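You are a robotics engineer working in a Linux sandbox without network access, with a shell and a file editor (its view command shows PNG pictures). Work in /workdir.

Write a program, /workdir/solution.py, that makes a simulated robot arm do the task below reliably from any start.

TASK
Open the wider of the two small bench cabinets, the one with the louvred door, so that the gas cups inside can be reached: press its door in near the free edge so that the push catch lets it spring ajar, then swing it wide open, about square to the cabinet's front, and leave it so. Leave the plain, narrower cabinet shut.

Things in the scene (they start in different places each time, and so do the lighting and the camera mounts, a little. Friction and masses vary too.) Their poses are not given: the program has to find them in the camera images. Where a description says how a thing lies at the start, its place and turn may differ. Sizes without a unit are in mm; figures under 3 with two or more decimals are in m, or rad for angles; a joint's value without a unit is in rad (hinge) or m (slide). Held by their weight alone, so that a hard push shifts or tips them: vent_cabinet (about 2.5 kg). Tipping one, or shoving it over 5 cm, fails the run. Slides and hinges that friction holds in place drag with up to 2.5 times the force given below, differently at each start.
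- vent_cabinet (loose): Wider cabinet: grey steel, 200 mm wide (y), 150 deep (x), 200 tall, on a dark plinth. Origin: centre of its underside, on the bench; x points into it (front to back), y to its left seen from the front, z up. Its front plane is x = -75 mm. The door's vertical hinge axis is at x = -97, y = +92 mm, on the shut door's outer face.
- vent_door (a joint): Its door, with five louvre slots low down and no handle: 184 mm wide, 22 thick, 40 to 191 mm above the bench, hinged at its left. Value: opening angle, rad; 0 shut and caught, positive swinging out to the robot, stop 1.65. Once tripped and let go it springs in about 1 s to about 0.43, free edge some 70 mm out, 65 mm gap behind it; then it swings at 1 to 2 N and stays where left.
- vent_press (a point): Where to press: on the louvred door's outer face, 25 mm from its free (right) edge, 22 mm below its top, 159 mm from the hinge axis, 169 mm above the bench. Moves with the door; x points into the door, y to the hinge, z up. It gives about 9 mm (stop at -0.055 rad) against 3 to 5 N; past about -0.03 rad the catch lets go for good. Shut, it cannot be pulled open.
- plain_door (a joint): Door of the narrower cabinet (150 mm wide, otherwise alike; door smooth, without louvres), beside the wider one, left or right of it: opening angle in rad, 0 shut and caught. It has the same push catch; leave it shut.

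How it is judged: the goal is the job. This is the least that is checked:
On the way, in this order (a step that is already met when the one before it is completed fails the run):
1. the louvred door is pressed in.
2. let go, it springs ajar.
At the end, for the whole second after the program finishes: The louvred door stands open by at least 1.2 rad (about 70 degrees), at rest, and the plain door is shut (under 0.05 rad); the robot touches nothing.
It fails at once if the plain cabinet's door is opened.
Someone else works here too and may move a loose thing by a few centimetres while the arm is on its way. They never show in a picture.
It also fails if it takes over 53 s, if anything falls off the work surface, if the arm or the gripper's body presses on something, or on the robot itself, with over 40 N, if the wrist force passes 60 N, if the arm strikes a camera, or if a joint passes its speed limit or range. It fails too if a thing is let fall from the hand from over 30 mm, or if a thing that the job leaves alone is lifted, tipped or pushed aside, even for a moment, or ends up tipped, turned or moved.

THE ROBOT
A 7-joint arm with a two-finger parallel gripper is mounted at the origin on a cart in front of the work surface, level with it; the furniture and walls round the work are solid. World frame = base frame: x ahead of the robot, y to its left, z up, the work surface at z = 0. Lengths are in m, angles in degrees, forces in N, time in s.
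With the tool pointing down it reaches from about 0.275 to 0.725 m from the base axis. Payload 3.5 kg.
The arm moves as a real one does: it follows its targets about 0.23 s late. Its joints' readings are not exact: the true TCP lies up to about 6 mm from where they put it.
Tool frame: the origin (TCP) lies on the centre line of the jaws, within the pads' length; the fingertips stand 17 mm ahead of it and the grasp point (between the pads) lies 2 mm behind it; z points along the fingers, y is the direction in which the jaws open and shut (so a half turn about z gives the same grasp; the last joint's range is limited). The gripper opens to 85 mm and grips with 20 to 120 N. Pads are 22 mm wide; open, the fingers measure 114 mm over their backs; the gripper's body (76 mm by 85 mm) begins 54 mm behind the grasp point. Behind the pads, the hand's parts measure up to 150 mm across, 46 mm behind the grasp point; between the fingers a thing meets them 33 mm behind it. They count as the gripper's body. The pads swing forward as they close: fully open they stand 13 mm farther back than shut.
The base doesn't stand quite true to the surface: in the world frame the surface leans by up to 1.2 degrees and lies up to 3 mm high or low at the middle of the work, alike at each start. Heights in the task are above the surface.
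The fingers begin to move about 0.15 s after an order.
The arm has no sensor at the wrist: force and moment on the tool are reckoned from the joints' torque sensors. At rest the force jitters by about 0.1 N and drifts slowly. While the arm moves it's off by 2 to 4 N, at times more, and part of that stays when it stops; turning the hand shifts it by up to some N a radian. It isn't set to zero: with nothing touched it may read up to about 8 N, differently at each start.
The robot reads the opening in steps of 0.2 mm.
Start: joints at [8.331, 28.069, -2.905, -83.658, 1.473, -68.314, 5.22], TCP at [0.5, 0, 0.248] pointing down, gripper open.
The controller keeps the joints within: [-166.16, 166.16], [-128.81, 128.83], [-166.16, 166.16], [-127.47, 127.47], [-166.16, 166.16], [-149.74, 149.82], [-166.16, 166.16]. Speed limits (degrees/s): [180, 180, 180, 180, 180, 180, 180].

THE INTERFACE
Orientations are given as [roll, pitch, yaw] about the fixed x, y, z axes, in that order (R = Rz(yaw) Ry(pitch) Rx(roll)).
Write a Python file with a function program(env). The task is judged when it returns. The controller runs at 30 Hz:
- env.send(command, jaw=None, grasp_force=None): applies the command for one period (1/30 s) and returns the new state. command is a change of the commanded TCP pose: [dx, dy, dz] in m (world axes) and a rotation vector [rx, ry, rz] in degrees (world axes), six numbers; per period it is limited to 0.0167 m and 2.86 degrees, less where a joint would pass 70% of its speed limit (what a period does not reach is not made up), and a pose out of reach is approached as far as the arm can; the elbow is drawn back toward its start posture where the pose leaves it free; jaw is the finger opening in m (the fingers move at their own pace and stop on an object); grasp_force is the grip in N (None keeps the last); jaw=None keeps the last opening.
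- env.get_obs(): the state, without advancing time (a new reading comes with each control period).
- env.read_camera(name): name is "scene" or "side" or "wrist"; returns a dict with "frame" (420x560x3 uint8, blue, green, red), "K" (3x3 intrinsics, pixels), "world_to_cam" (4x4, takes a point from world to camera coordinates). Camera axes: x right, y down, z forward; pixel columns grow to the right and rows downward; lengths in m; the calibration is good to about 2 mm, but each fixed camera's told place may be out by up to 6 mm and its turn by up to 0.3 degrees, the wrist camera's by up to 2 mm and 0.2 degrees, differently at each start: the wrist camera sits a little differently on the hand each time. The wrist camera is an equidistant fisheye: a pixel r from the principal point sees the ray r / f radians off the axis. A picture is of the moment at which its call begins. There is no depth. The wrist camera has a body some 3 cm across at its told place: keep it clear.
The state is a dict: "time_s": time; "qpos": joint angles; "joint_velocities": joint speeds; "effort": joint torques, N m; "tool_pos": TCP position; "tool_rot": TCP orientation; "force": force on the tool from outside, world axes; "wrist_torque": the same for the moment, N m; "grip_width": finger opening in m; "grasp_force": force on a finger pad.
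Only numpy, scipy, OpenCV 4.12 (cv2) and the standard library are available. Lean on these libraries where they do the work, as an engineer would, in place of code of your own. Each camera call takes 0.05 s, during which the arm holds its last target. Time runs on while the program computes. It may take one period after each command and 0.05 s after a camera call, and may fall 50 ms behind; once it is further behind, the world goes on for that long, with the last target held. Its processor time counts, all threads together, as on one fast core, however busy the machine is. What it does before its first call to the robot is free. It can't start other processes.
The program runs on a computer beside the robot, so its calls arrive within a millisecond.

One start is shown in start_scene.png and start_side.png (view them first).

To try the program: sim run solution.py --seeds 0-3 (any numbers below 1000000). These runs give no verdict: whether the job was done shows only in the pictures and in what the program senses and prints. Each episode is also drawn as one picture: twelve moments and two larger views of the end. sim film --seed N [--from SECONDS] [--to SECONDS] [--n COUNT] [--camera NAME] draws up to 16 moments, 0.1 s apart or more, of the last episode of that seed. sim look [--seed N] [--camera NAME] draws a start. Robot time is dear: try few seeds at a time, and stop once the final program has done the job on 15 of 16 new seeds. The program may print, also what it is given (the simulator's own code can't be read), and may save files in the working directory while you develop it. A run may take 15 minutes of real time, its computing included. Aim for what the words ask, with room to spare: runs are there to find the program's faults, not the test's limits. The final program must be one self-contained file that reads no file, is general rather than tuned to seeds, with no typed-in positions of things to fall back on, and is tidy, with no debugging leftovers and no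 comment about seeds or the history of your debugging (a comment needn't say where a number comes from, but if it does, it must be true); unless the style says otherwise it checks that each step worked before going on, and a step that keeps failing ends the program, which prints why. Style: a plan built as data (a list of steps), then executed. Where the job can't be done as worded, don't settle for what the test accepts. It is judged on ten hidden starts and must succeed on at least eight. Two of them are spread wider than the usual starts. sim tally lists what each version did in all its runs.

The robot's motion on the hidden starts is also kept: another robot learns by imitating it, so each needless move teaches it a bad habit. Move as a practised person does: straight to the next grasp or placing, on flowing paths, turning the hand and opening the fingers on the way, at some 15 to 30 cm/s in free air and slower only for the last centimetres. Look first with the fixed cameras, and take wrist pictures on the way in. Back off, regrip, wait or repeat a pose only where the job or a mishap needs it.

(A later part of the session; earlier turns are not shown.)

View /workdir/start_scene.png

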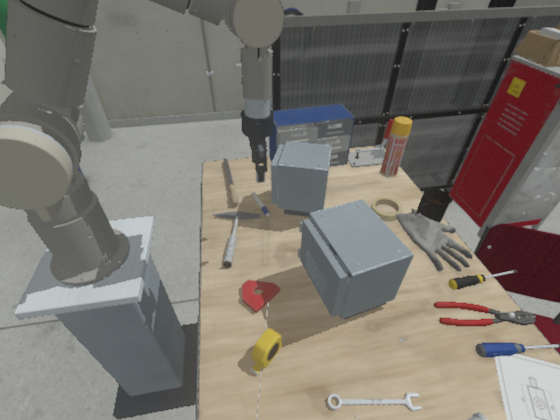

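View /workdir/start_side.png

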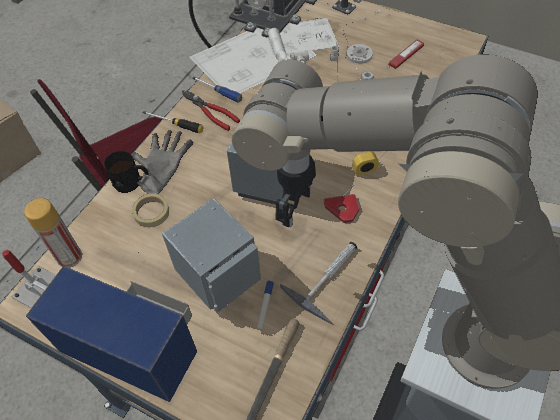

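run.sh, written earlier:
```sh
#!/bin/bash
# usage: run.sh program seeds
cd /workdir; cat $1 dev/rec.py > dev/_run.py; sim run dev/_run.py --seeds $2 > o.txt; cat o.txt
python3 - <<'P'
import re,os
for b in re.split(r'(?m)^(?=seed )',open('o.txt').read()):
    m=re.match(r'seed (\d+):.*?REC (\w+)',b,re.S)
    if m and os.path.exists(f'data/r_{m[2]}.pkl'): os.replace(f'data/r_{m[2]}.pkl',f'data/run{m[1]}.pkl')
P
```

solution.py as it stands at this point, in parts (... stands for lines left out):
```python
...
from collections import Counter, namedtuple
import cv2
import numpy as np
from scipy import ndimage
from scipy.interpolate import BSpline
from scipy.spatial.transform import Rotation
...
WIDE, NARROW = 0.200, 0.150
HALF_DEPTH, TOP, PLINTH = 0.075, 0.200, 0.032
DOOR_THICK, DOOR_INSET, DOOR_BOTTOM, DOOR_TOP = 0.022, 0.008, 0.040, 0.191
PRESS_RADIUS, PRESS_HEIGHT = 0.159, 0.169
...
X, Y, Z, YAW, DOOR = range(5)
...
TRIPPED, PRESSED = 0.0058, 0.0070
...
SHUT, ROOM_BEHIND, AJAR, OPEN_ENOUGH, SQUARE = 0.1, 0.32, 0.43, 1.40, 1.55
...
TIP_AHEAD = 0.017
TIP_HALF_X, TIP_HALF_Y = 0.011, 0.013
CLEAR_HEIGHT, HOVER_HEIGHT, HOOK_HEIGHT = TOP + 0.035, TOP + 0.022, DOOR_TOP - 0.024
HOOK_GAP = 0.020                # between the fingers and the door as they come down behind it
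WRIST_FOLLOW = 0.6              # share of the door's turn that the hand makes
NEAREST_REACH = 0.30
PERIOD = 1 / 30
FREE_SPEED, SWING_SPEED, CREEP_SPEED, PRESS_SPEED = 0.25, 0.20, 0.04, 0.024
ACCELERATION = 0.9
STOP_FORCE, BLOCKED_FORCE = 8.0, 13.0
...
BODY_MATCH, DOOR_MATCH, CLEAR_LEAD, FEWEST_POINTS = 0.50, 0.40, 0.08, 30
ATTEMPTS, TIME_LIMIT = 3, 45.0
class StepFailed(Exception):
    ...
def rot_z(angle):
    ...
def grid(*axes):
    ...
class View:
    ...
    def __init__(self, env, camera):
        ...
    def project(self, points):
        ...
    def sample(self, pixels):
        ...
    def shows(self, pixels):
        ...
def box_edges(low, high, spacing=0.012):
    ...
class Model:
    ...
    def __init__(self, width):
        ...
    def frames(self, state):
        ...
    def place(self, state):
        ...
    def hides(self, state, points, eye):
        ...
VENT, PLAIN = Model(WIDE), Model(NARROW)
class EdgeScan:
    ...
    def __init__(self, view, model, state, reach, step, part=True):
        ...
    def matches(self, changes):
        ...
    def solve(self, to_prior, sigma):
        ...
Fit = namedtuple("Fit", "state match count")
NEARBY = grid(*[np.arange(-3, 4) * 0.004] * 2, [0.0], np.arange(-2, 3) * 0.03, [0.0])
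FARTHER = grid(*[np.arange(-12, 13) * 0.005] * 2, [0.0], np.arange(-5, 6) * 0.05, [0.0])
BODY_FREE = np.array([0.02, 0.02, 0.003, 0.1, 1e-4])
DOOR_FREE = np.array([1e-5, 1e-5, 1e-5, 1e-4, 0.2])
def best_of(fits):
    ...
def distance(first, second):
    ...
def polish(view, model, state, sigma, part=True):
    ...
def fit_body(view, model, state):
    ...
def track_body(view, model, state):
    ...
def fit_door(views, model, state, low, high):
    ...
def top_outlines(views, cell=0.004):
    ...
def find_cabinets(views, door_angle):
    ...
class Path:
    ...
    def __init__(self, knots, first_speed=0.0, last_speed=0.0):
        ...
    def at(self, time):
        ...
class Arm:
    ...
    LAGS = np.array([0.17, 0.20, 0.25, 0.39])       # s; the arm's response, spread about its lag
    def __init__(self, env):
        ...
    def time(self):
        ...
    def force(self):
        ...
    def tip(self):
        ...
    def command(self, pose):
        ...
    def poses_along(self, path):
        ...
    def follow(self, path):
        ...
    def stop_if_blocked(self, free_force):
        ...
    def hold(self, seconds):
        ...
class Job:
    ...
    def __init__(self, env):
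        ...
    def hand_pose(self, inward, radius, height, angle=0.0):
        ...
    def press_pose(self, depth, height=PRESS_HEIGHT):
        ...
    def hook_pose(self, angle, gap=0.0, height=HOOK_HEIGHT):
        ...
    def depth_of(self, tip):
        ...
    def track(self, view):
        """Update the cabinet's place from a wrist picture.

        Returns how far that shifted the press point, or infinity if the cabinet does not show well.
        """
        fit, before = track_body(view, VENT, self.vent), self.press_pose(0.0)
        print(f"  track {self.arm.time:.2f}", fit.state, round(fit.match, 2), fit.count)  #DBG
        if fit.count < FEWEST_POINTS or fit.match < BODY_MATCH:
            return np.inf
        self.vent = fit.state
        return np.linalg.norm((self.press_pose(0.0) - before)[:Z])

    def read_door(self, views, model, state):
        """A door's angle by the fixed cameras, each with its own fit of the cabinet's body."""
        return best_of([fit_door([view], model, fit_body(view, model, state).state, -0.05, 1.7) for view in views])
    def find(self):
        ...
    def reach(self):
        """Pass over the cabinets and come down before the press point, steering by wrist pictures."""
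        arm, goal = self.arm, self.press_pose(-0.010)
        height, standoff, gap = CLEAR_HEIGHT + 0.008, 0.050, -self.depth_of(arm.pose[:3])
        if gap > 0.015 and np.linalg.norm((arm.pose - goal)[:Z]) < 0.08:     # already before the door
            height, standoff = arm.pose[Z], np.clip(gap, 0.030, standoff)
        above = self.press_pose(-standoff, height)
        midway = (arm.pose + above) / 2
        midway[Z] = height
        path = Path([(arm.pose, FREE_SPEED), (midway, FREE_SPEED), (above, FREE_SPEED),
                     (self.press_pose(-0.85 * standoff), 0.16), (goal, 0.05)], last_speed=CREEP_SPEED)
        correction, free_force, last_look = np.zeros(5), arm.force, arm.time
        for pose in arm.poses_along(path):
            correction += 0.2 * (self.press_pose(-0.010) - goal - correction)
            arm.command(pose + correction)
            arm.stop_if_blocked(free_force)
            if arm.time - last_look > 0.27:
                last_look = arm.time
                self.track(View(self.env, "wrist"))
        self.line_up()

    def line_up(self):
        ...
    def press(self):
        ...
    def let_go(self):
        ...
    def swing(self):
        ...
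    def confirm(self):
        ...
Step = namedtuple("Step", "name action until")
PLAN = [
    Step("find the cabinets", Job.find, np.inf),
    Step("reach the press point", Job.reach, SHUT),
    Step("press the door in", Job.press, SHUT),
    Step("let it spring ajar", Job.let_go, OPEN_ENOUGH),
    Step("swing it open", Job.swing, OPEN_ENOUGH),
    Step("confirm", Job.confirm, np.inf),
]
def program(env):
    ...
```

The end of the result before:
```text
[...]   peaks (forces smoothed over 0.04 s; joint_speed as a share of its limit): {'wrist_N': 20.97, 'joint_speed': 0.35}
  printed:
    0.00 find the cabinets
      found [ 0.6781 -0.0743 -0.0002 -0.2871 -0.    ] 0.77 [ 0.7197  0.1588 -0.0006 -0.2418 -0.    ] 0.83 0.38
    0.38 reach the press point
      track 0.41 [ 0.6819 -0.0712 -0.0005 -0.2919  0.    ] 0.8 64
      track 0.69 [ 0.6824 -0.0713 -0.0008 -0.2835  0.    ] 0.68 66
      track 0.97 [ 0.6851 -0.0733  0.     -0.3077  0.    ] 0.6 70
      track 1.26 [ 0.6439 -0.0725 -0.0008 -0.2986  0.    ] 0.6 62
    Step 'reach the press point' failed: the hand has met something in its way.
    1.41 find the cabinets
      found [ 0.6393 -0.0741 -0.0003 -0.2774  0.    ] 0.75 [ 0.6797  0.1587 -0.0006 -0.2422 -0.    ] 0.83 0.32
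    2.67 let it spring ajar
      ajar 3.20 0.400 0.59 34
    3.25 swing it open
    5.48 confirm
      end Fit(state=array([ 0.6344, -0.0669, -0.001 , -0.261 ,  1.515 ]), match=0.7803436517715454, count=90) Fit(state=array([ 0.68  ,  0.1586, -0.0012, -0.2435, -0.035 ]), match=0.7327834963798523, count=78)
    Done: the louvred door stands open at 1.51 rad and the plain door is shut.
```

```bash
cd /workdir; python3 - <<'E'
s=open('solution.py').read()
def rep(a,b):
    global s
    assert s.count(a)==1,a
    s=s.replace(a,b)
rep("correction += 0.2 *","correction += 0.35 *")
rep("if arm.time - last_look > 0.27:","if arm.time - last_look > (0.27 if path.times[-1] - (arm.time - start) > 1.0 else 0.14):")
rep("correction, free_force, last_look = np.zeros(5), arm.force, arm.time","correction, free_force, last_look = np.zeros(5), arm.force, arm.time\n        start = self.env.get_obs()[\"time_s\"]")
# simpler rule: look more often once near the door
rep("(0.27 if path.times[-1] - (arm.time - start) > 1.0 else 0.14)","(0.14 if np.linalg.norm((pose - goal)[:Z]) < 0.09 else 0.27)")
rep("\n        start = self.env.get_obs()[\"time_s\"]","")
rep('''        self.vent = fit.state
        return np.linalg.norm((self.press_pose(0.0) - before)[:Z])
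''','''        self.vent = fit.state
        shift = np.linalg.norm((self.press_pose(0.0) - before)[:Z])
        if shift > 0.018:
            print(f"At {self.arm.time:.1f} s the cabinet is {1000 * shift:.0f} mm from where it was; following it.")
        return shift
''')
open('dev/debug.py','w').write(s)
open('solution.py','w').write(''.join(l for l in s.splitlines(True) if '#DBG' not in l))
E
t(){ (cat dev/debug.py; echo "MODE=$1"; cat dev/inject.py) > dev/_i.py; echo "== $1"; dev/run.sh dev/_i.py $2 | grep -v "drawn\|^1 run\|REC"; }
t "('move',1.0,0.04,0.0,0.0)" 15; awk 'length>120' solution.py; sed -n '/^class Path/,$p' solution.py
```

```text
== ('move',1.0,0.04,0.0,0.0)
seed 15: ran (7.9 s, 0.62 s of it while the program computed)
  peaks (forces smoothed over 0.04 s; joint_speed as a share of its limit): {'wrist_N': 3.8, 'joint_speed': 0.36}
  printed:
    0.00 find the cabinets
      found [ 0.6781 -0.0743 -0.0002 -0.2871 -0.    ] 0.77 [ 0.7197  0.1588 -0.0006 -0.2418 -0.    ] 0.83 0.38
    0.38 reach the press point
      track 0.41 [ 0.6819 -0.0712 -0.0005 -0.2919  0.    ] 0.8 64
      track 0.66 [ 0.6825 -0.0715 -0.0005 -0.2877  0.    ] 0.73 65
      track 0.81 [ 0.6832 -0.0727  0.0001 -0.2989  0.    ] 0.72 69
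      track 0.96 [ 0.6843 -0.0723  0.0003 -0.2991  0.    ] 0.66 70
      track 1.11 [ 0.6442 -0.0728  0.001  -0.2985  0.    ] 0.69 75
    At 1.1 s the cabinet is 40 mm from where it was; following it.
      track 1.26 [ 0.6422 -0.0713  0.0008 -0.2932  0.    ] 0.67 68
      track 1.41 [ 0.6429 -0.0719  0.0011 -0.2928  0.    ] 0.76 60
      track 1.56 [ 0.6436 -0.0716  0.0016 -0.2918  0.    ] 0.82 50
      track 1.56 [ 0.6438 -0.0717  0.0019 -0.2924  0.    ] 0.82 49
    1.66 press the door in
      track 1.76 [ 0.6437 -0.0714  0.0021 -0.2925  0.    ] 0.82 50
      track 1.91 [ 0.6429 -0.0722  0.0017 -0.3064  0.    ] 0.76 120
      track 2.06 [ 0.6439 -0.0716  0.0019 -0.2937  0.    ] 0.79 46
      track 2.21 [ 0.6439 -0.0716  0.002  -0.2927  0.    ] 0.77 44
      press 2.36 cmd 5.6 at 0.3 given -0.1 m 0.87 n 12 f -0.1
      press 2.51 cmd 8.0 at 2.6 given 1.7 m 0.87 n 12 f 3.0
      press 2.66 cmd 7.8 at 5.4 given 4.6 m 0.87 n 11 f 2.2
      press 2.81 cmd 7.8 at 7.2 given 6.4 m 0.87 n 11 f 2.4
    2.86 let it spring ajar
      ajar 3.59 0.255 0.76 62
      ajar 3.71 0.335 0.70 61
    3.76 swing it open
    5.96 confirm
      end Fit(state=array([ 0.6325, -0.0649,  0.0012, -0.2821,  1.51  ]), match=0.7724040150642395, count=90) Fit(state=array([ 0.7034,  0.1495, -0.0007, -0.2925,  0.225 ]), match=0.6134760975837708, count=78)
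    Step 'confirm' failed: the plain door is not seen to be shut.
    6.06 find the cabinets
      found [ 0.6397 -0.0734 -0.002  -0.2827  1.55  ] 0.81 [ 0.6797  0.1588 -0.0006 -0.2423 -0.    ] 0.83 0.57
    6.50 confirm
      end Fit(state=array([ 0.6337, -0.0666, -0.0024, -0.2886,  1.51  ]), match=0.7494555711746216, count=90) Fit(state=array([ 0.68  ,  0.1586, -0.0013, -0.2436, -0.035 ]), match=0.7344775199890137, count=78)
    Done: the louvred door stands open at 1.51 rad and the plain door is shut.
class Path:
    """A timed, rounded path of hand poses; each knot is a pose and the top speed near it."""

    def __init__(self, knots, first_speed=0.0, last_speed=0.0):
        control = np.array([np.r_[pose, speed] for pose, speed in knots])
        degree = min(3, len(control) - 1)
        spline = BSpline(np.r_[[0] * degree, np.linspace(0, 1, len(control) - degree + 1), [1] * degree],
                         control, degree)
        samples = spline(np.linspace(0, 1, 150))
        self.poses, speed = samples[:, :5], samples[:, 5]
        steps = np.diff(self.poses, axis=0)
        # A radian of turning counts as 0.2 m, which keeps the turning rate within the controller's.
        length = np.maximum(np.linalg.norm(steps[:, :3], axis=1), 0.2 * np.linalg.norm(steps[:, 3:], axis=1))
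        speed[[0, -1]] = first_speed, last_speed
        for i, ds in enumerate(length):
            speed[i + 1] = min(speed[i + 1], np.sqrt(speed[i] ** 2 + 2 * ACCELERATION * ds))
        for i, ds in reversed(list(enumerate(length))):
            speed[i] = min(speed[i], np.sqrt(speed[i + 1] ** 2 + 2 * ACCELERATION * ds))
        self.times = np.r_[0.0, np.cumsum(2 * length / (speed[1:] + speed[:-1] + 1e-9))]

    def at(self, time):
        return np.array([np.interp(time, self.times, column) for column in self.poses.T])


class Arm:
    """Turns fingertip poses into the controller's increments, with the fingers kept shut."""

    LAGS = np.array([0.17, 0.20, 0.25, 0.39])       # s; the arm's response, spread about its lag

    def __init__(self, env):
        self.env, self.obs = env, env.get_obs()
        _, pitch, yaw = np.radians(self.obs["tool_rot"])
        self.pose = np.r_[self.tip(), yaw, -pitch]
        self.rotation = Rotation.from_euler("xyz", self.obs["tool_rot"], degrees=True)
        self.sent_times, self.sent = [self.time], [np.array(self.obs["tool_pos"])]
        self.drift = np.zeros(3)            # where the arm is, less where the increments should put it

    @property
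    def time(self):
        return self.obs["time_s"]

    @property
    def force(self):
        return np.array(self.obs["force"])

    def tip(self):
        rotation = Rotation.from_euler("xyz", self.obs["tool_rot"], degrees=True)
        return self.obs["tool_pos"] + rotation.apply([0.0, 0.0, TIP_AHEAD])

    def command(self, pose):
        rotation = Rotation.from_euler("xyz", [np.pi, -pose[4], pose[3]])
        move = pose[:3] - rotation.apply([0.0, 0.0, TIP_AHEAD]) - self.drift - self.sent[-1]
        turn = (rotation * self.rotation.inv()).as_rotvec(degrees=True)
        move /= max(1.0, np.linalg.norm(move) / 0.016)
        turn /= max(1.0, np.linalg.norm(turn) / 2.8)
        self.obs = self.env.send(np.r_[move, turn], jaw=0.0)
        self.pose, self.rotation = pose, Rotation.from_rotvec(turn, degrees=True) * self.rotation
        self.sent_times.append(self.time - PERIOD)
        self.sent.append(self.sent[-1] + move)
        expected = [np.interp(self.time - self.LAGS, self.sent_times[-30:], axis).mean()
                    for axis in np.transpose(self.sent[-30:])]
        self.drift += 0.08 * (self.obs["tool_pos"] - expected - self.drift)

    def poses_along(self, path):
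        """The pose due in each period; time spent on pictures is made up gently."""
        start, clock = self.env.get_obs()["time_s"], 0.0
        while clock < path.times[-1]:
            clock = min(self.env.get_obs()["time_s"] - start + PERIOD, clock + 1.4 * PERIOD)
            yield path.at(clock)

    def follow(self, path):
        for pose in self.poses_along(path):
            self.command(pose)

    def stop_if_blocked(self, free_force):
        """Stop where the arm is and fail, if the force on it has strayed far from `free_force`."""
        if np.linalg.norm(self.force - free_force) > BLOCKED_FORCE:
            self.command(np.r_[self.tip(), self.pose[3:]])
            raise StepFailed("the hand has met something in its way")

    def hold(self, seconds):
        for _ in range(round(seconds / PERIOD)):
            self.command(self.pose)


# ---------------------------------------------------------------- the job

class Job:
    """The steps of the job, and what is known of the cabinets."""

    def __init__(self, env):
        self.env, self.arm = env, Arm(env)
        self.vent, self.plain = np.zeros(5), None
        self.presses = 0

    def hand_pose(self, inward, radius, height, angle=0.0):
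        """The hand's pose for fingertips placed in the frame of the door, opened by `angle`.

        The hand leans so that the tips lead, and more so the farther out it has to reach.
        """
        R, hinge = VENT.frames(np.r_[self.vent[:DOOR], angle])[1]
        tip = hinge + R @ [inward, -radius, height]
        lean = np.radians(np.interp(np.hypot(*tip[:Z]), [0.35, 0.58, 0.76], [0.0, 14.0, 26.0]))
        return np.r_[tip, self.vent[YAW] - WRIST_FOLLOW * angle, lean]

    def press_pose(self, depth, height=PRESS_HEIGHT):
        """The fingertips' leading edge `depth` inside the shut door's face."""
        return self.hand_pose(depth - TIP_HALF_X, PRESS_RADIUS, height)

    def hook_pose(self, angle, gap=0.0, height=HOOK_HEIGHT):
        """The fingers `gap` behind the door's inner face, as far from the hinge as the arm allows."""
        skew = (1 - WRIST_FOLLOW) * angle
        inward = DOOR_THICK + TIP_HALF_X * np.cos(skew) + TIP_HALF_Y * np.sin(skew) + gap
        for radius in np.arange(PRESS_RADIUS, 0.1, -0.005):
            pose = self.hand_pose(inward, radius, height, angle)
            if np.hypot(*pose[:Z]) > NEAREST_REACH:
                break
        return pose

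    def depth_of(self, tip):
        """How far the fingertips' leading edge lies inside the shut door's face."""
        return (tip - self.press_pose(0.0)[:3]) @ rot_z(self.vent[YAW])[:, X]

    def track(self, view):
        """Update the cabinet's place from a wrist picture.

        Returns how far that shifted the press point, or infinity if the cabinet does not show well.
        """
        fit, before = track_body(view, VENT, self.vent), self.press_pose(0.0)
        if fit.count < FEWEST_POINTS or fit.match < BODY_MATCH:
            return np.inf
        self.vent = fit.state
        shift = np.linalg.norm((self.press_pose(0.0) - before)[:Z])
        if shift > 0.018:
            print(f"At {self.arm.time:.1f} s the cabinet is {1000 * shift:.0f} mm from where it was; following it.")
        return shift

    def read_door(self, views, model, state):
        """A door's angle by the fixed cameras, each with its own fit of the cabinet's body."""
        return best_of([fit_door([view], model, fit_body(view, model, state).state, -0.05, 1.7) for view in views])

    def find(self):
        """Find both cabinets with the fixed cameras, lifting the hand first if it is among them."""
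        arm = self.arm
        if arm.pose[Z] < TOP + 0.015:
            lifted = np.r_[arm.pose[:Z], CLEAR_HEIGHT, arm.pose[3:]]
            arm.follow(Path([(arm.pose, FREE_SPEED), (lifted, FREE_SPEED)]))
            arm.hold(0.5)
        views = [View(self.env, "scene"), View(self.env, "side")]
        vent, plain, lead = find_cabinets(views, self.vent[DOOR])
        if min(vent.match, plain.match) < BODY_MATCH or lead < CLEAR_LEAD:
            raise StepFailed("the wide cabinet cannot be told from the narrow one")
        looked_before = self.plain is not None
        self.vent, self.plain = vent.state, plain.state
        if looked_before:
            angle = self.read_door(views, VENT, self.vent).state[DOOR]
            self.vent[DOOR] = angle if angle > SHUT else 0.0

    def reach(self):
        """Pass over the cabinets and come down before the press point, steering by wrist pictures."""
        arm, goal = self.arm, self.press_pose(-0.010)
        height, standoff, gap = CLEAR_HEIGHT + 0.008, 0.050, -self.depth_of(arm.pose[:3])
        if gap > 0.015 and np.linalg.norm((arm.pose - goal)[:Z]) < 0.08:     # already before the door
            height, standoff = arm.pose[Z], np.clip(gap, 0.030, standoff)
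        above = self.press_pose(-standoff, height)
        midway = (arm.pose + above) / 2
        midway[Z] = height
        path = Path([(arm.pose, FREE_SPEED), (midway, FREE_SPEED), (above, FREE_SPEED),
                     (self.press_pose(-0.85 * standoff), 0.16), (goal, 0.05)], last_speed=CREEP_SPEED)
        correction, free_force, last_look = np.zeros(5), arm.force, arm.time
        for pose in arm.poses_along(path):
            correction += 0.35 * (self.press_pose(-0.010) - goal - correction)
            arm.command(pose + correction)
            arm.stop_if_blocked(free_force)
            if arm.time - last_look > (0.14 if np.linalg.norm((pose - goal)[:Z]) < 0.09 else 0.27):
                last_look = arm.time
                self.track(View(self.env, "wrist"))
        self.line_up()

    def line_up(self):
        """Check from close by that the hand is before the press point; follow the cabinet if it was moved."""
        arm = self.arm
        for _ in range(4):
            steady = self.track(View(self.env, "wrist")) < 0.006
            if steady and np.linalg.norm((arm.pose - self.press_pose(-0.010))[:Z]) < 0.010:
                return
            drawn_back = arm.pose.copy()
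            drawn_back[:3] -= max(0.0, self.depth_of(arm.pose[:3]) + 0.016) * rot_z(self.vent[YAW])[:, X]
            arm.follow(Path([(pose, FREE_SPEED) for pose in (arm.pose, drawn_back, self.press_pose(-0.016))]))
        raise StepFailed("the wrist camera does not see the door where it should be")

    def press(self):
        """Push the door in past its catch, but short of its stop, by watching how far it has given."""
        arm, inward = self.arm, rot_z(self.vent[YAW])[:, X]
        self.presses += 1
        depth = self.depth_of(arm.pose[:3])
        goal = PRESSED + 0.002 * (1 + self.presses)         # serves until the door is seen to give
        free_forces, looks_at_goal = [arm.force], 0
        while looks_at_goal < 3:
            for _ in range(3):
                depth = min(depth + (CREEP_SPEED if depth < -0.002 else PRESS_SPEED) * PERIOD, goal)
                arm.command(arm.pose + 0.5 * (self.press_pose(depth) - arm.pose))
                reached = self.depth_of(arm.tip())
                if (np.median(free_forces[-6:], axis=0) - arm.force) @ inward > STOP_FORCE:
                    return                                  # the door is against its stop
                if reached < -0.002:
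                    free_forces.append(arm.force)
            view = View(self.env, "wrist")
            if reached < -0.003:
                if self.track(view) > 0.008:
                    self.line_up()
                    depth = self.depth_of(arm.pose[:3])
                continue
            door = polish(view, VENT, fit_door([view], VENT, self.vent, -0.075, 0.0).state, DOOR_FREE, VENT.on_door)
            given = -door.state[DOOR] * PRESS_RADIUS
            if door.match > DOOR_MATCH and given > 0.0015 and abs(reached - given) < 0.007:
                extra = 0.001 * (self.presses - 1)
                if given > TRIPPED + extra:
                    return
                goal = reached - given + PRESSED + extra
            looks_at_goal += depth >= goal

    def let_go(self):
        """Lift the fingers over the door as it springs out, to above the gap that it leaves."""
        arm, angle = self.arm, max(self.vent[DOOR], AJAR)
        knots = [arm.pose, self.hook_pose(angle, HOOK_GAP, HOVER_HEIGHT)]
        if arm.pose[Z] < TOP:
            knots[1:1] = self.press_pose(-0.022, PRESS_HEIGHT + 0.006), self.press_pose(-0.026, HOVER_HEIGHT)
        arm.follow(Path([(pose, FREE_SPEED) for pose in knots]))
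        deadline = arm.time + 1.5
        while arm.time < deadline:
            arm.hold(2 * PERIOD)
            view = View(self.env, "wrist")
            door = fit_door([view], VENT, self.vent, -0.05, angle + 0.3)
            if door.match > DOOR_MATCH and door.state[DOOR] > ROOM_BEHIND:
                body = track_body(view, VENT, door.state)
                if body.match > BODY_MATCH and distance(body, door) < 0.012:
                    self.vent = door.state
                    return
        raise StepFailed("the door is not seen to spring ajar")

    def swing(self):
        """Dip the fingers behind the door, draw it round until square, and lift them out."""
        arm, start = self.arm, max(self.vent[DOOR], AJAR)
        knots = [(arm.pose, FREE_SPEED), (self.hook_pose(start, HOOK_GAP, DOOR_TOP + 0.015), FREE_SPEED),
                 (self.hook_pose(start, HOOK_GAP), 0.12)]
        knots += [(self.hook_pose(angle), min(SWING_SPEED, 0.09 + 0.5 * (angle - start)))
                  for angle in np.linspace(start, SQUARE, 9)]
        free_force = arm.force
        for pose in arm.poses_along(Path(knots)):
            arm.command(pose)
            arm.stop_if_blocked(free_force)
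        self.vent[DOOR] = SQUARE
        away = arm.pose + np.r_[0.015 * rot_z(self.vent[YAW] - SQUARE)[:, X], 0.0, 0.0]
        lifted = np.r_[away[:Z], CLEAR_HEIGHT, away[3:]]
        arm.follow(Path([(pose, FREE_SPEED) for pose in (arm.pose, away, lifted)]))

    def confirm(self):
        """Check with the fixed cameras that the one door stands open and the other is shut."""
        views = [View(self.env, "scene"), View(self.env, "side")]
        vent, plain = self.read_door(views, VENT, self.vent), self.read_door(views, PLAIN, self.plain)
        if vent.match < DOOR_MATCH or vent.state[DOOR] < OPEN_ENOUGH:
            raise StepFailed("the louvred door is not seen to stand wide open")
        if plain.state[DOOR] > SHUT:
            raise StepFailed("the plain door is not seen to be shut")
        print(f"Done: the louvred door stands open at {vent.state[DOOR]:.2f} rad and the plain door is shut.")


# A step is taken only while the louvred door's angle is below its `until`, so that after a
# failure the plan can start again from the top and pick up wherever the door then stands.
Step = namedtuple("Step", "name action until")
PLAN = [
    Step("find the cabinets", Job.find, np.inf),
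    Step("reach the press point", Job.reach, SHUT),
    Step("press the door in", Job.press, SHUT),
    Step("let it spring ajar", Job.let_go, OPEN_ENOUGH),
    Step("swing it open", Job.swing, OPEN_ENOUGH),
    Step("confirm", Job.confirm, np.inf),
]


def program(env):
    job, failures = Job(env), Counter()
    while True:
        try:
            for step in PLAN:
                if job.vent[DOOR] < step.until:
                    step.action(job)
            return
        except StepFailed as why:
            failures[step.name] += 1
            print(f"Step '{step.name}' failed: {why}.")
            if failures[step.name] >= ATTEMPTS or env.get_obs()["time_s"] > TIME_LIMIT:
                print("Giving up.")
                return
```

```bash
cd /workdir; python3 - <<'E'
s=open('dev/debug.py').read()
def rep(a,b):
    global s
    assert s.count(a)==1,a
    s=s.replace(a,b)
rep("knots, first_speed=0.0, last_speed=0.0","knots, last_speed=0.0")
rep("= first_speed, last_speed","= 0.0, last_speed")
rep('''    def find(self):
        """Find both cabinets with the fixed cameras, lifting the hand first if it is among them."""
        arm = self.arm
        if arm.pose[Z] < TOP + 0.015:
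            lifted = np.r_[arm.pose[:Z], CLEAR_HEIGHT, arm.pose[3:]]
            arm.follow(Path([(arm.pose, FREE_SPEED), (lifted, FREE_SPEED)]))
            arm.hold(0.5)
''','''    def lift_clear(self):
        """After a mishap, take the fingers out from among the cabinets and let a freed door settle."""
        arm = self.arm
        if arm.pose[Z] < TOP + 0.015:
            lifted = np.r_[arm.pose[:Z], CLEAR_HEIGHT, arm.pose[3:]]
            arm.follow(Path([(arm.pose, FREE_SPEED), (lifted, FREE_SPEED)]))
            arm.hold(0.5)

    def find(self):
        """Find both cabinets with the fixed cameras; on a later look, the louvred door's angle too."""
''')
rep('''            print(f"Step '{step.name}' failed: {why}.")
''','''            print(f"Step '{step.name}' failed: {why}.")
            job.lift_clear()
''')
rep('''        free_forces, looks_at_goal = [arm.force], 0
        while looks_at_goal < 3:
''','''        free_forces, looks_at_goal, deadline = [arm.force], 0, arm.time + 5.0
        while looks_at_goal < 3:
            if arm.time > deadline:
                raise StepFailed("the fingers do not get to the door")
''')
open('dev/debug.py','w').write(s)
open('solution.py','w').write(''.join(l for l in s.splitlines(True) if '#DBG' not in l))
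import pickle,numpy as np
for k in range(1,15):
    try: log,sh=pickle.load(open(f'data/run{k}.pkl','rb'))
    except: continue
    F=np.array([o['force'] for c,o in log]); print(k,np.linalg.norm(F-F[0],axis=1).max().round(1),np.linalg.norm(F[-68:]-F[-68],axis=1).max().round(1),end=' | ')
E
echo; grep -n "DBG\|seed" solution.py; sim run solution.py --seeds 100-107
```

```text
1 9.0 6.2 | 2 5.3 6.3 | 3 7.5 6.4 | 4 6.9 5.0 | 5 6.5 6.3 | 6 6.4 5.5 | 7 5.6 4.1 | 8 7.7 5.8 | 9 5.5 6.3 | 10 4.4 5.6 | 11 5.9 5.4 | 12 5.2 4.4 | 14 5.3 4.8 | 
seed 100: ran (7.76 s, 0.28 s of it while the program computed)
  peaks (forces smoothed over 0.04 s; joint_speed as a share of its limit): {'wrist_N': 3.88, 'joint_speed': 0.32}
  printed:
    Done: the louvred door stands open at 1.50 rad and the plain door is shut.
seed 101: ran (7.61 s, 0.41 s of it while the program computed)
  peaks (forces smoothed over 0.04 s; joint_speed as a share of its limit): {'wrist_N': 3.46, 'joint_speed': 0.32}
  printed:
    Done: the louvred door stands open at 1.56 rad and the plain door is shut.
seed 102: ran (8.06 s, 0.21 s of it while the program computed)
  peaks (forces smoothed over 0.04 s; joint_speed as a share of its limit): {'wrist_N': 4.17, 'joint_speed': 0.32}
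  printed:
    Done: the louvred door stands open at 1.55 rad and the plain door is shut.
seed 103: ran (7.39 s, 0.26 s of it while the program computed)
  peaks (forces smoothed over 0.04 s; joint_speed as a share of its limit): {'wrist_N': 4.06, 'joint_speed': 0.34}
  printed:
    Done: the louvred door stands open at 1.50 rad and the plain door is shut.
seed 104: ran (7.89 s, 0.46 s of it while the program computed)
  peaks (forces smoothed over 0.04 s; joint_speed as a share of its limit): {'wrist_N': 3.8, 'joint_speed': 0.34}
  printed:
    Done: the louvred door stands open at 1.50 rad and the plain door is shut.
seed 105: ran (7.57 s, 0.28 s of it while the program computed)
  peaks (forces smoothed over 0.04 s; joint_speed as a share of its limit): {'wrist_N': 4.17, 'joint_speed': 0.33}
  printed:
    Done: the louvred door stands open at 1.52 rad and the plain door is shut.
seed 106: ran (7.26 s, 0.33 s of it while the program computed)
  peaks (forces smoothed over 0.04 s; joint_speed as a share of its limit): {'wrist_N': 3.69, 'joint_speed': 0.33}
  printed:
    Done: the louvred door stands open at 1.49 rad and the plain door is shut.
seed 107: ran (8.36 s, 0.39 s of it while the program computed)
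  peaks (forces smoothed over 0.04 s; joint_speed as a share of its limit): {'wrist_N': 3.78, 'joint_speed': 0.31}
  printed:
    Done: the louvred door stands open at 1.50 rad and the plain door is shut.
seed 100 drawn, picture: /workdir/pics/film_41_100.png
seed 101 drawn, picture: /workdir/pics/film_41_101.png
seed 102 drawn, picture: /workdir/pics/film_41_102.png
seed 103 drawn, picture: /workdir/pics/film_41_103.png
seed 104 drawn, picture: /workdir/pics/film_41_104.png
seed 105 drawn, picture: /workdir/pics/film_41_105.png
seed 106 drawn, picture: /workdir/pics/film_41_106.png
seed 107 drawn, picture: /workdir/pics/film_41_107.png
8 run
```

```bash
cd /workdir; sim run solution.py --seeds 108-115 | grep -v "printed\|drawn"; python3 - <<'E'
import cv2,glob,numpy as np
T=[]
for s in range(100,116):
    im=cv2.imread(glob.glob(f'pics/film_*_{s}.png')[0])
    t=np.hstack([cv2.resize(im[450:675,900:1200][30:190,90:260],(319,300)),cv2.resize(im[675:,600:][60:400,100:440],(300,300))])
    cv2.putText(t,str(s),(4,22),0,.8,(0,255,255),2); T.append(t)
T+=[T[0]*0]*2
cv2.imwrite('m.png',np.vstack([np.hstack(T[i:i+3]) for i in range(0,18,3)]))
E
sim tally | tail -8
```

View /workdir/m.png

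```text
seed 108: ran (8.17 s, 0.31 s of it while the program computed)
  peaks (forces smoothed over 0.04 s; joint_speed as a share of its limit): {'wrist_N': 3.36, 'joint_speed': 0.33}
    Done: the louvred door stands open at 1.54 rad and the plain door is shut.
seed 109: ran (7.27 s, 0.3 s of it while the program computed)
  peaks (forces smoothed over 0.04 s; joint_speed as a share of its limit): {'wrist_N': 4.09, 'joint_speed': 0.33}
    Done: the louvred door stands open at 1.48 rad and the plain door is shut.
seed 110: ran (7.88 s, 0.18 s of it while the program computed)
  peaks (forces smoothed over 0.04 s; joint_speed as a share of its limit): {'wrist_N': 3.73, 'joint_speed': 0.31}
    Done: the louvred door stands open at 1.53 rad and the plain door is shut.
seed 111: ran (8.42 s, 0.3 s of it while the program computed)
  peaks (forces smoothed over 0.04 s; joint_speed as a share of its limit): {'wrist_N': 4.05, 'joint_speed': 0.31}
    Done: the louvred door stands open at 1.55 rad and the plain door is shut.
seed 112: ran (7.77 s, 0.28 s of it while the program computed)
  peaks (forces smoothed over 0.04 s; joint_speed as a share of its limit): {'wrist_N': 3.64, 'joint_speed': 0.38}
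    Done: the louvred door stands open at 1.51 rad and the plain door is shut.
seed 113: ran (8.37 s, 0.32 s of it while the program computed)
  peaks (forces smoothed over 0.04 s; joint_speed as a share of its limit): {'wrist_N': 4.4, 'joint_speed': 0.3}
    At 0.5 s the cabinet is 20 mm from where it was; following it.
    Done: the louvred door stands open at 1.53 rad and the plain door is shut.
seed 114: ran (7.66 s, 0.28 s of it while the program computed)
  peaks (forces smoothed over 0.04 s; joint_speed as a share of its limit): {'wrist_N': 3.98, 'joint_speed': 0.34}
    Done: the louvred door stands open at 1.51 rad and the plain door is shut.
seed 115: ran (7.14 s, 0.31 s of it while the program computed)
  peaks (forces smoothed over 0.04 s; joint_speed as a share of its limit): {'wrist_N': 4.24, 'joint_speed': 0.32}
    Done: the louvred door stands open at 1.48 rad and the plain door is shut.
8 run
version 6, dev/_run.py: 1 runs, on seeds 10; peak wrist force 4 N, highest fall 0 mm, largest shift of a thing to be left alone 0 mm
version 7, dev/_run.py: 1 runs, on seeds 12; peak wrist force 4 N, highest fall 0 mm, largest shift of a thing to be left alone 0 mm
version 8, dev/_run.py: 1 runs, on seeds 14; peak wrist force 3 N, highest fall 0 mm, largest shift of a thing to be left alone 0 mm
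version 9, dev/_run.py: 1 runs, on seeds 12; peak wrist force 3 N, highest fall 0 mm, largest shift of a thing to be left alone 0 mm
version 10, dev/_run.py: 1 runs, on seeds 11; peak wrist force 4 N, highest fall 0 mm, largest shift of a thing to be left alone 0 mm
version 11, dev/_run.py: 1 runs, on seeds 15; peak wrist force 21 N, highest fall 0 mm, largest shift of a thing to be left alone 0 mm
version 12, dev/_run.py: 1 runs, on seeds 15; peak wrist force 4 N, highest fall 0 mm, largest shift of a thing to be left alone 0 mm
version 13, solution.py as it stands: 16 runs, on seeds 100-115; peak wrist force 4 N, highest fall 0 mm, largest shift of a thing to be left alone 0 mm
```

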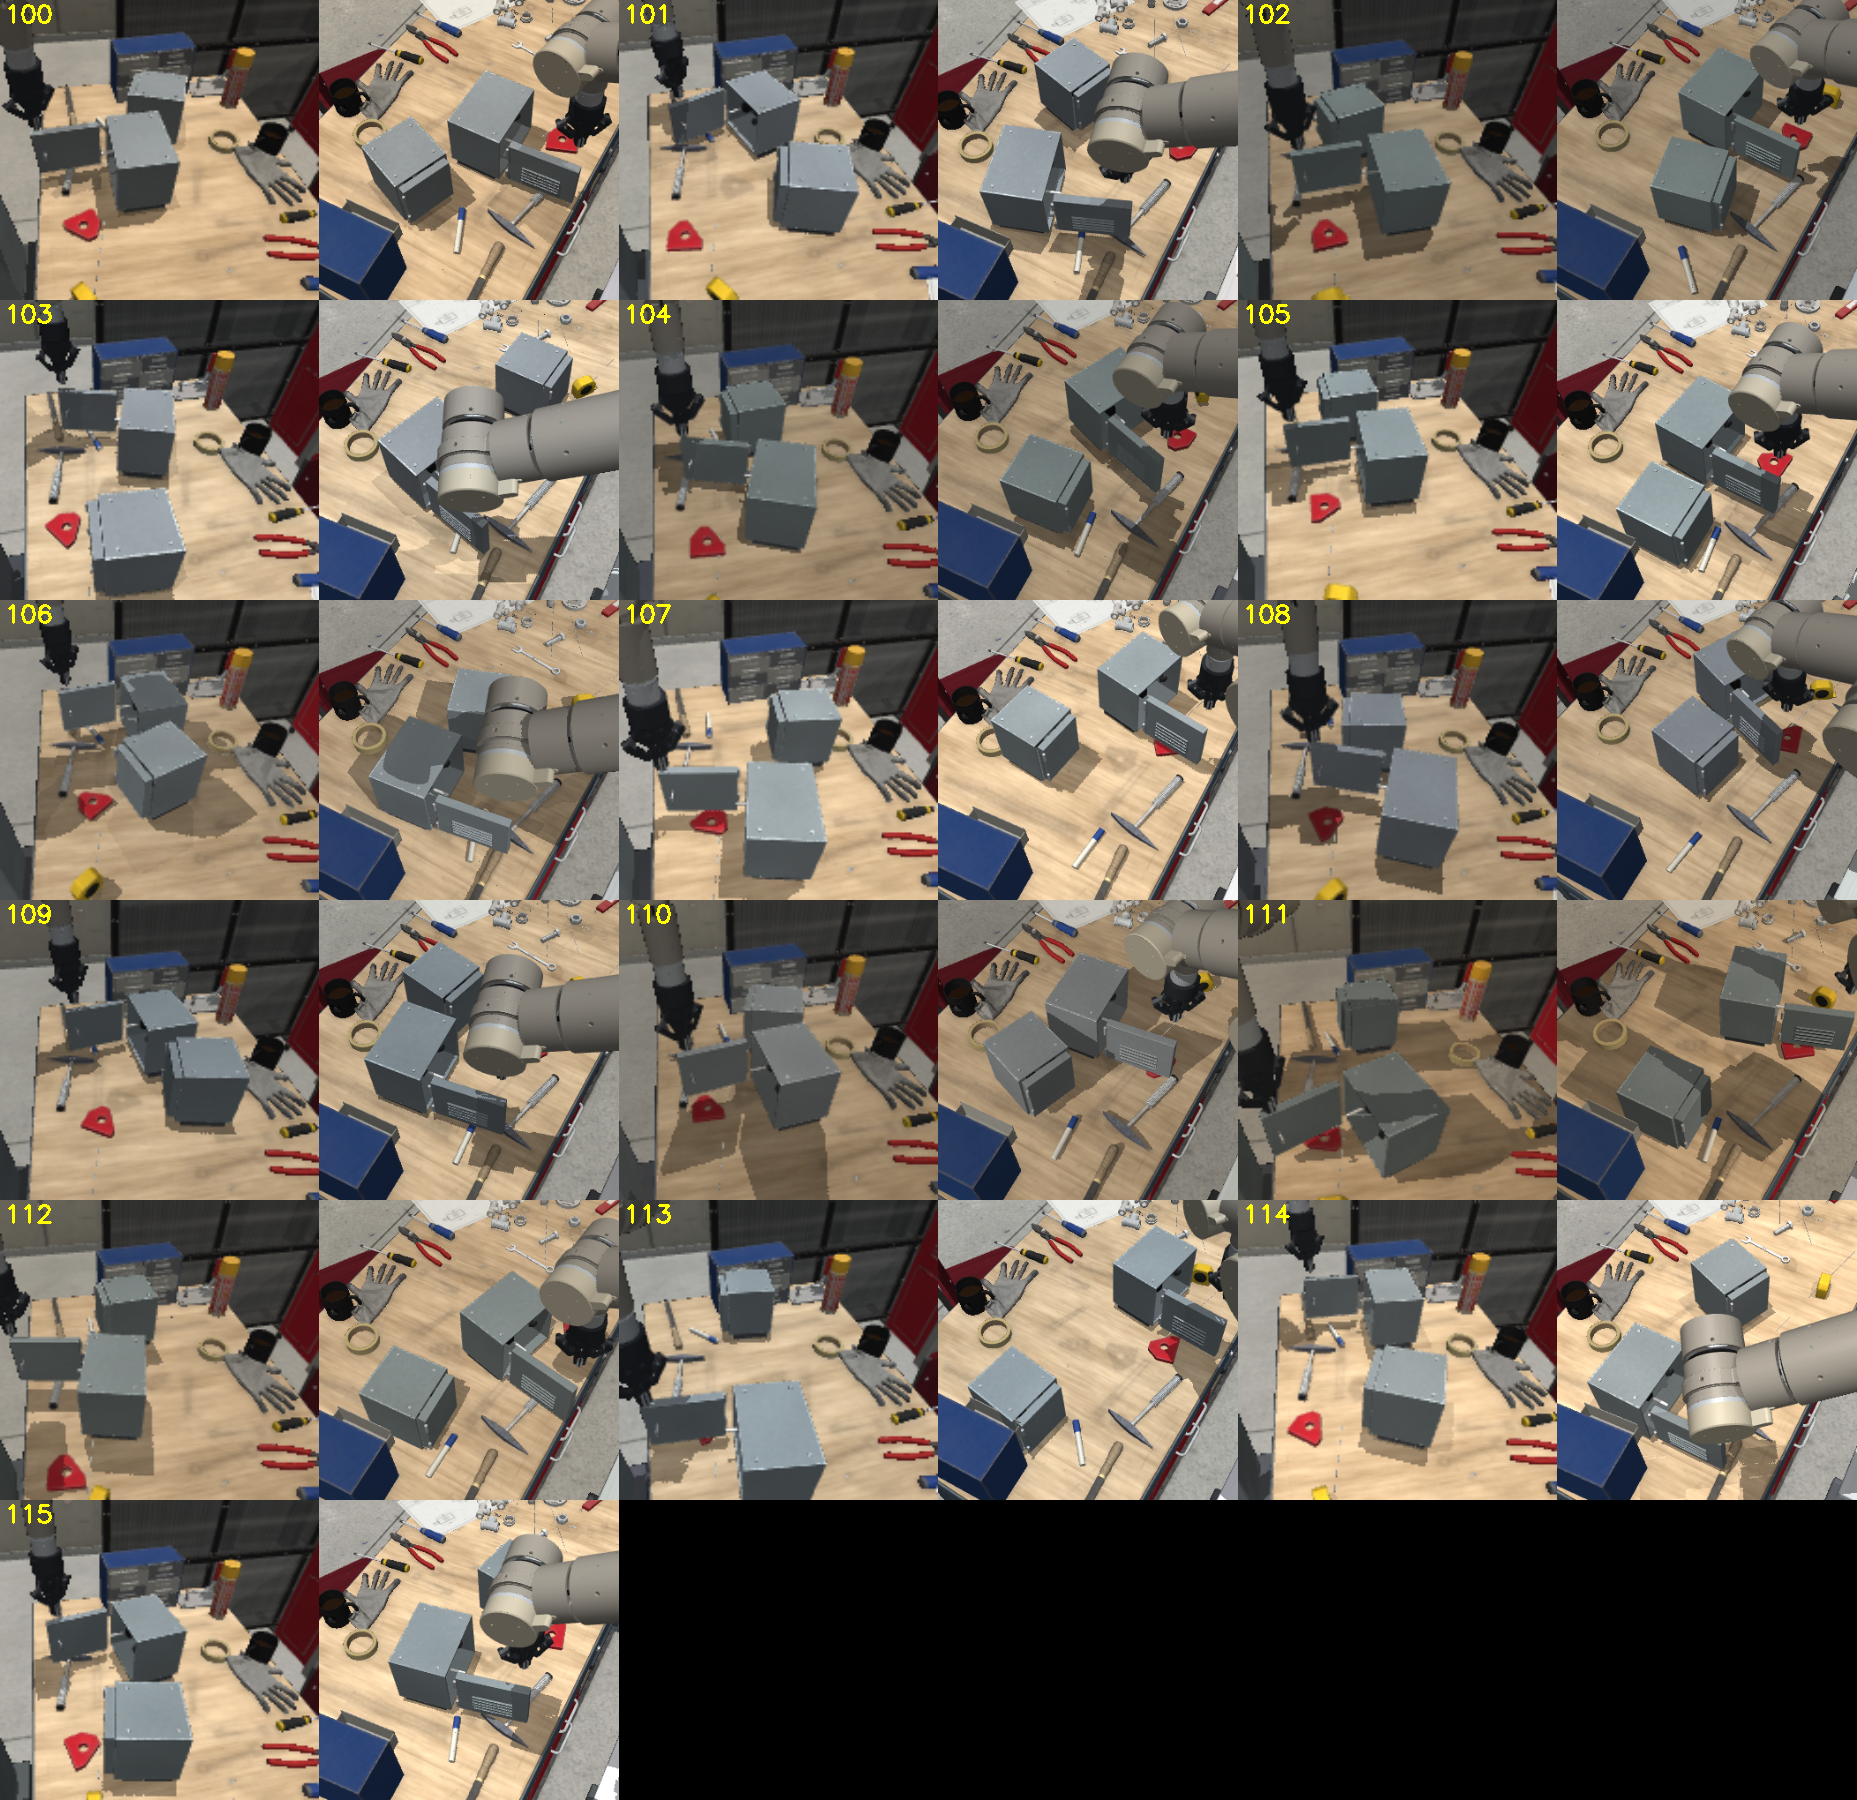

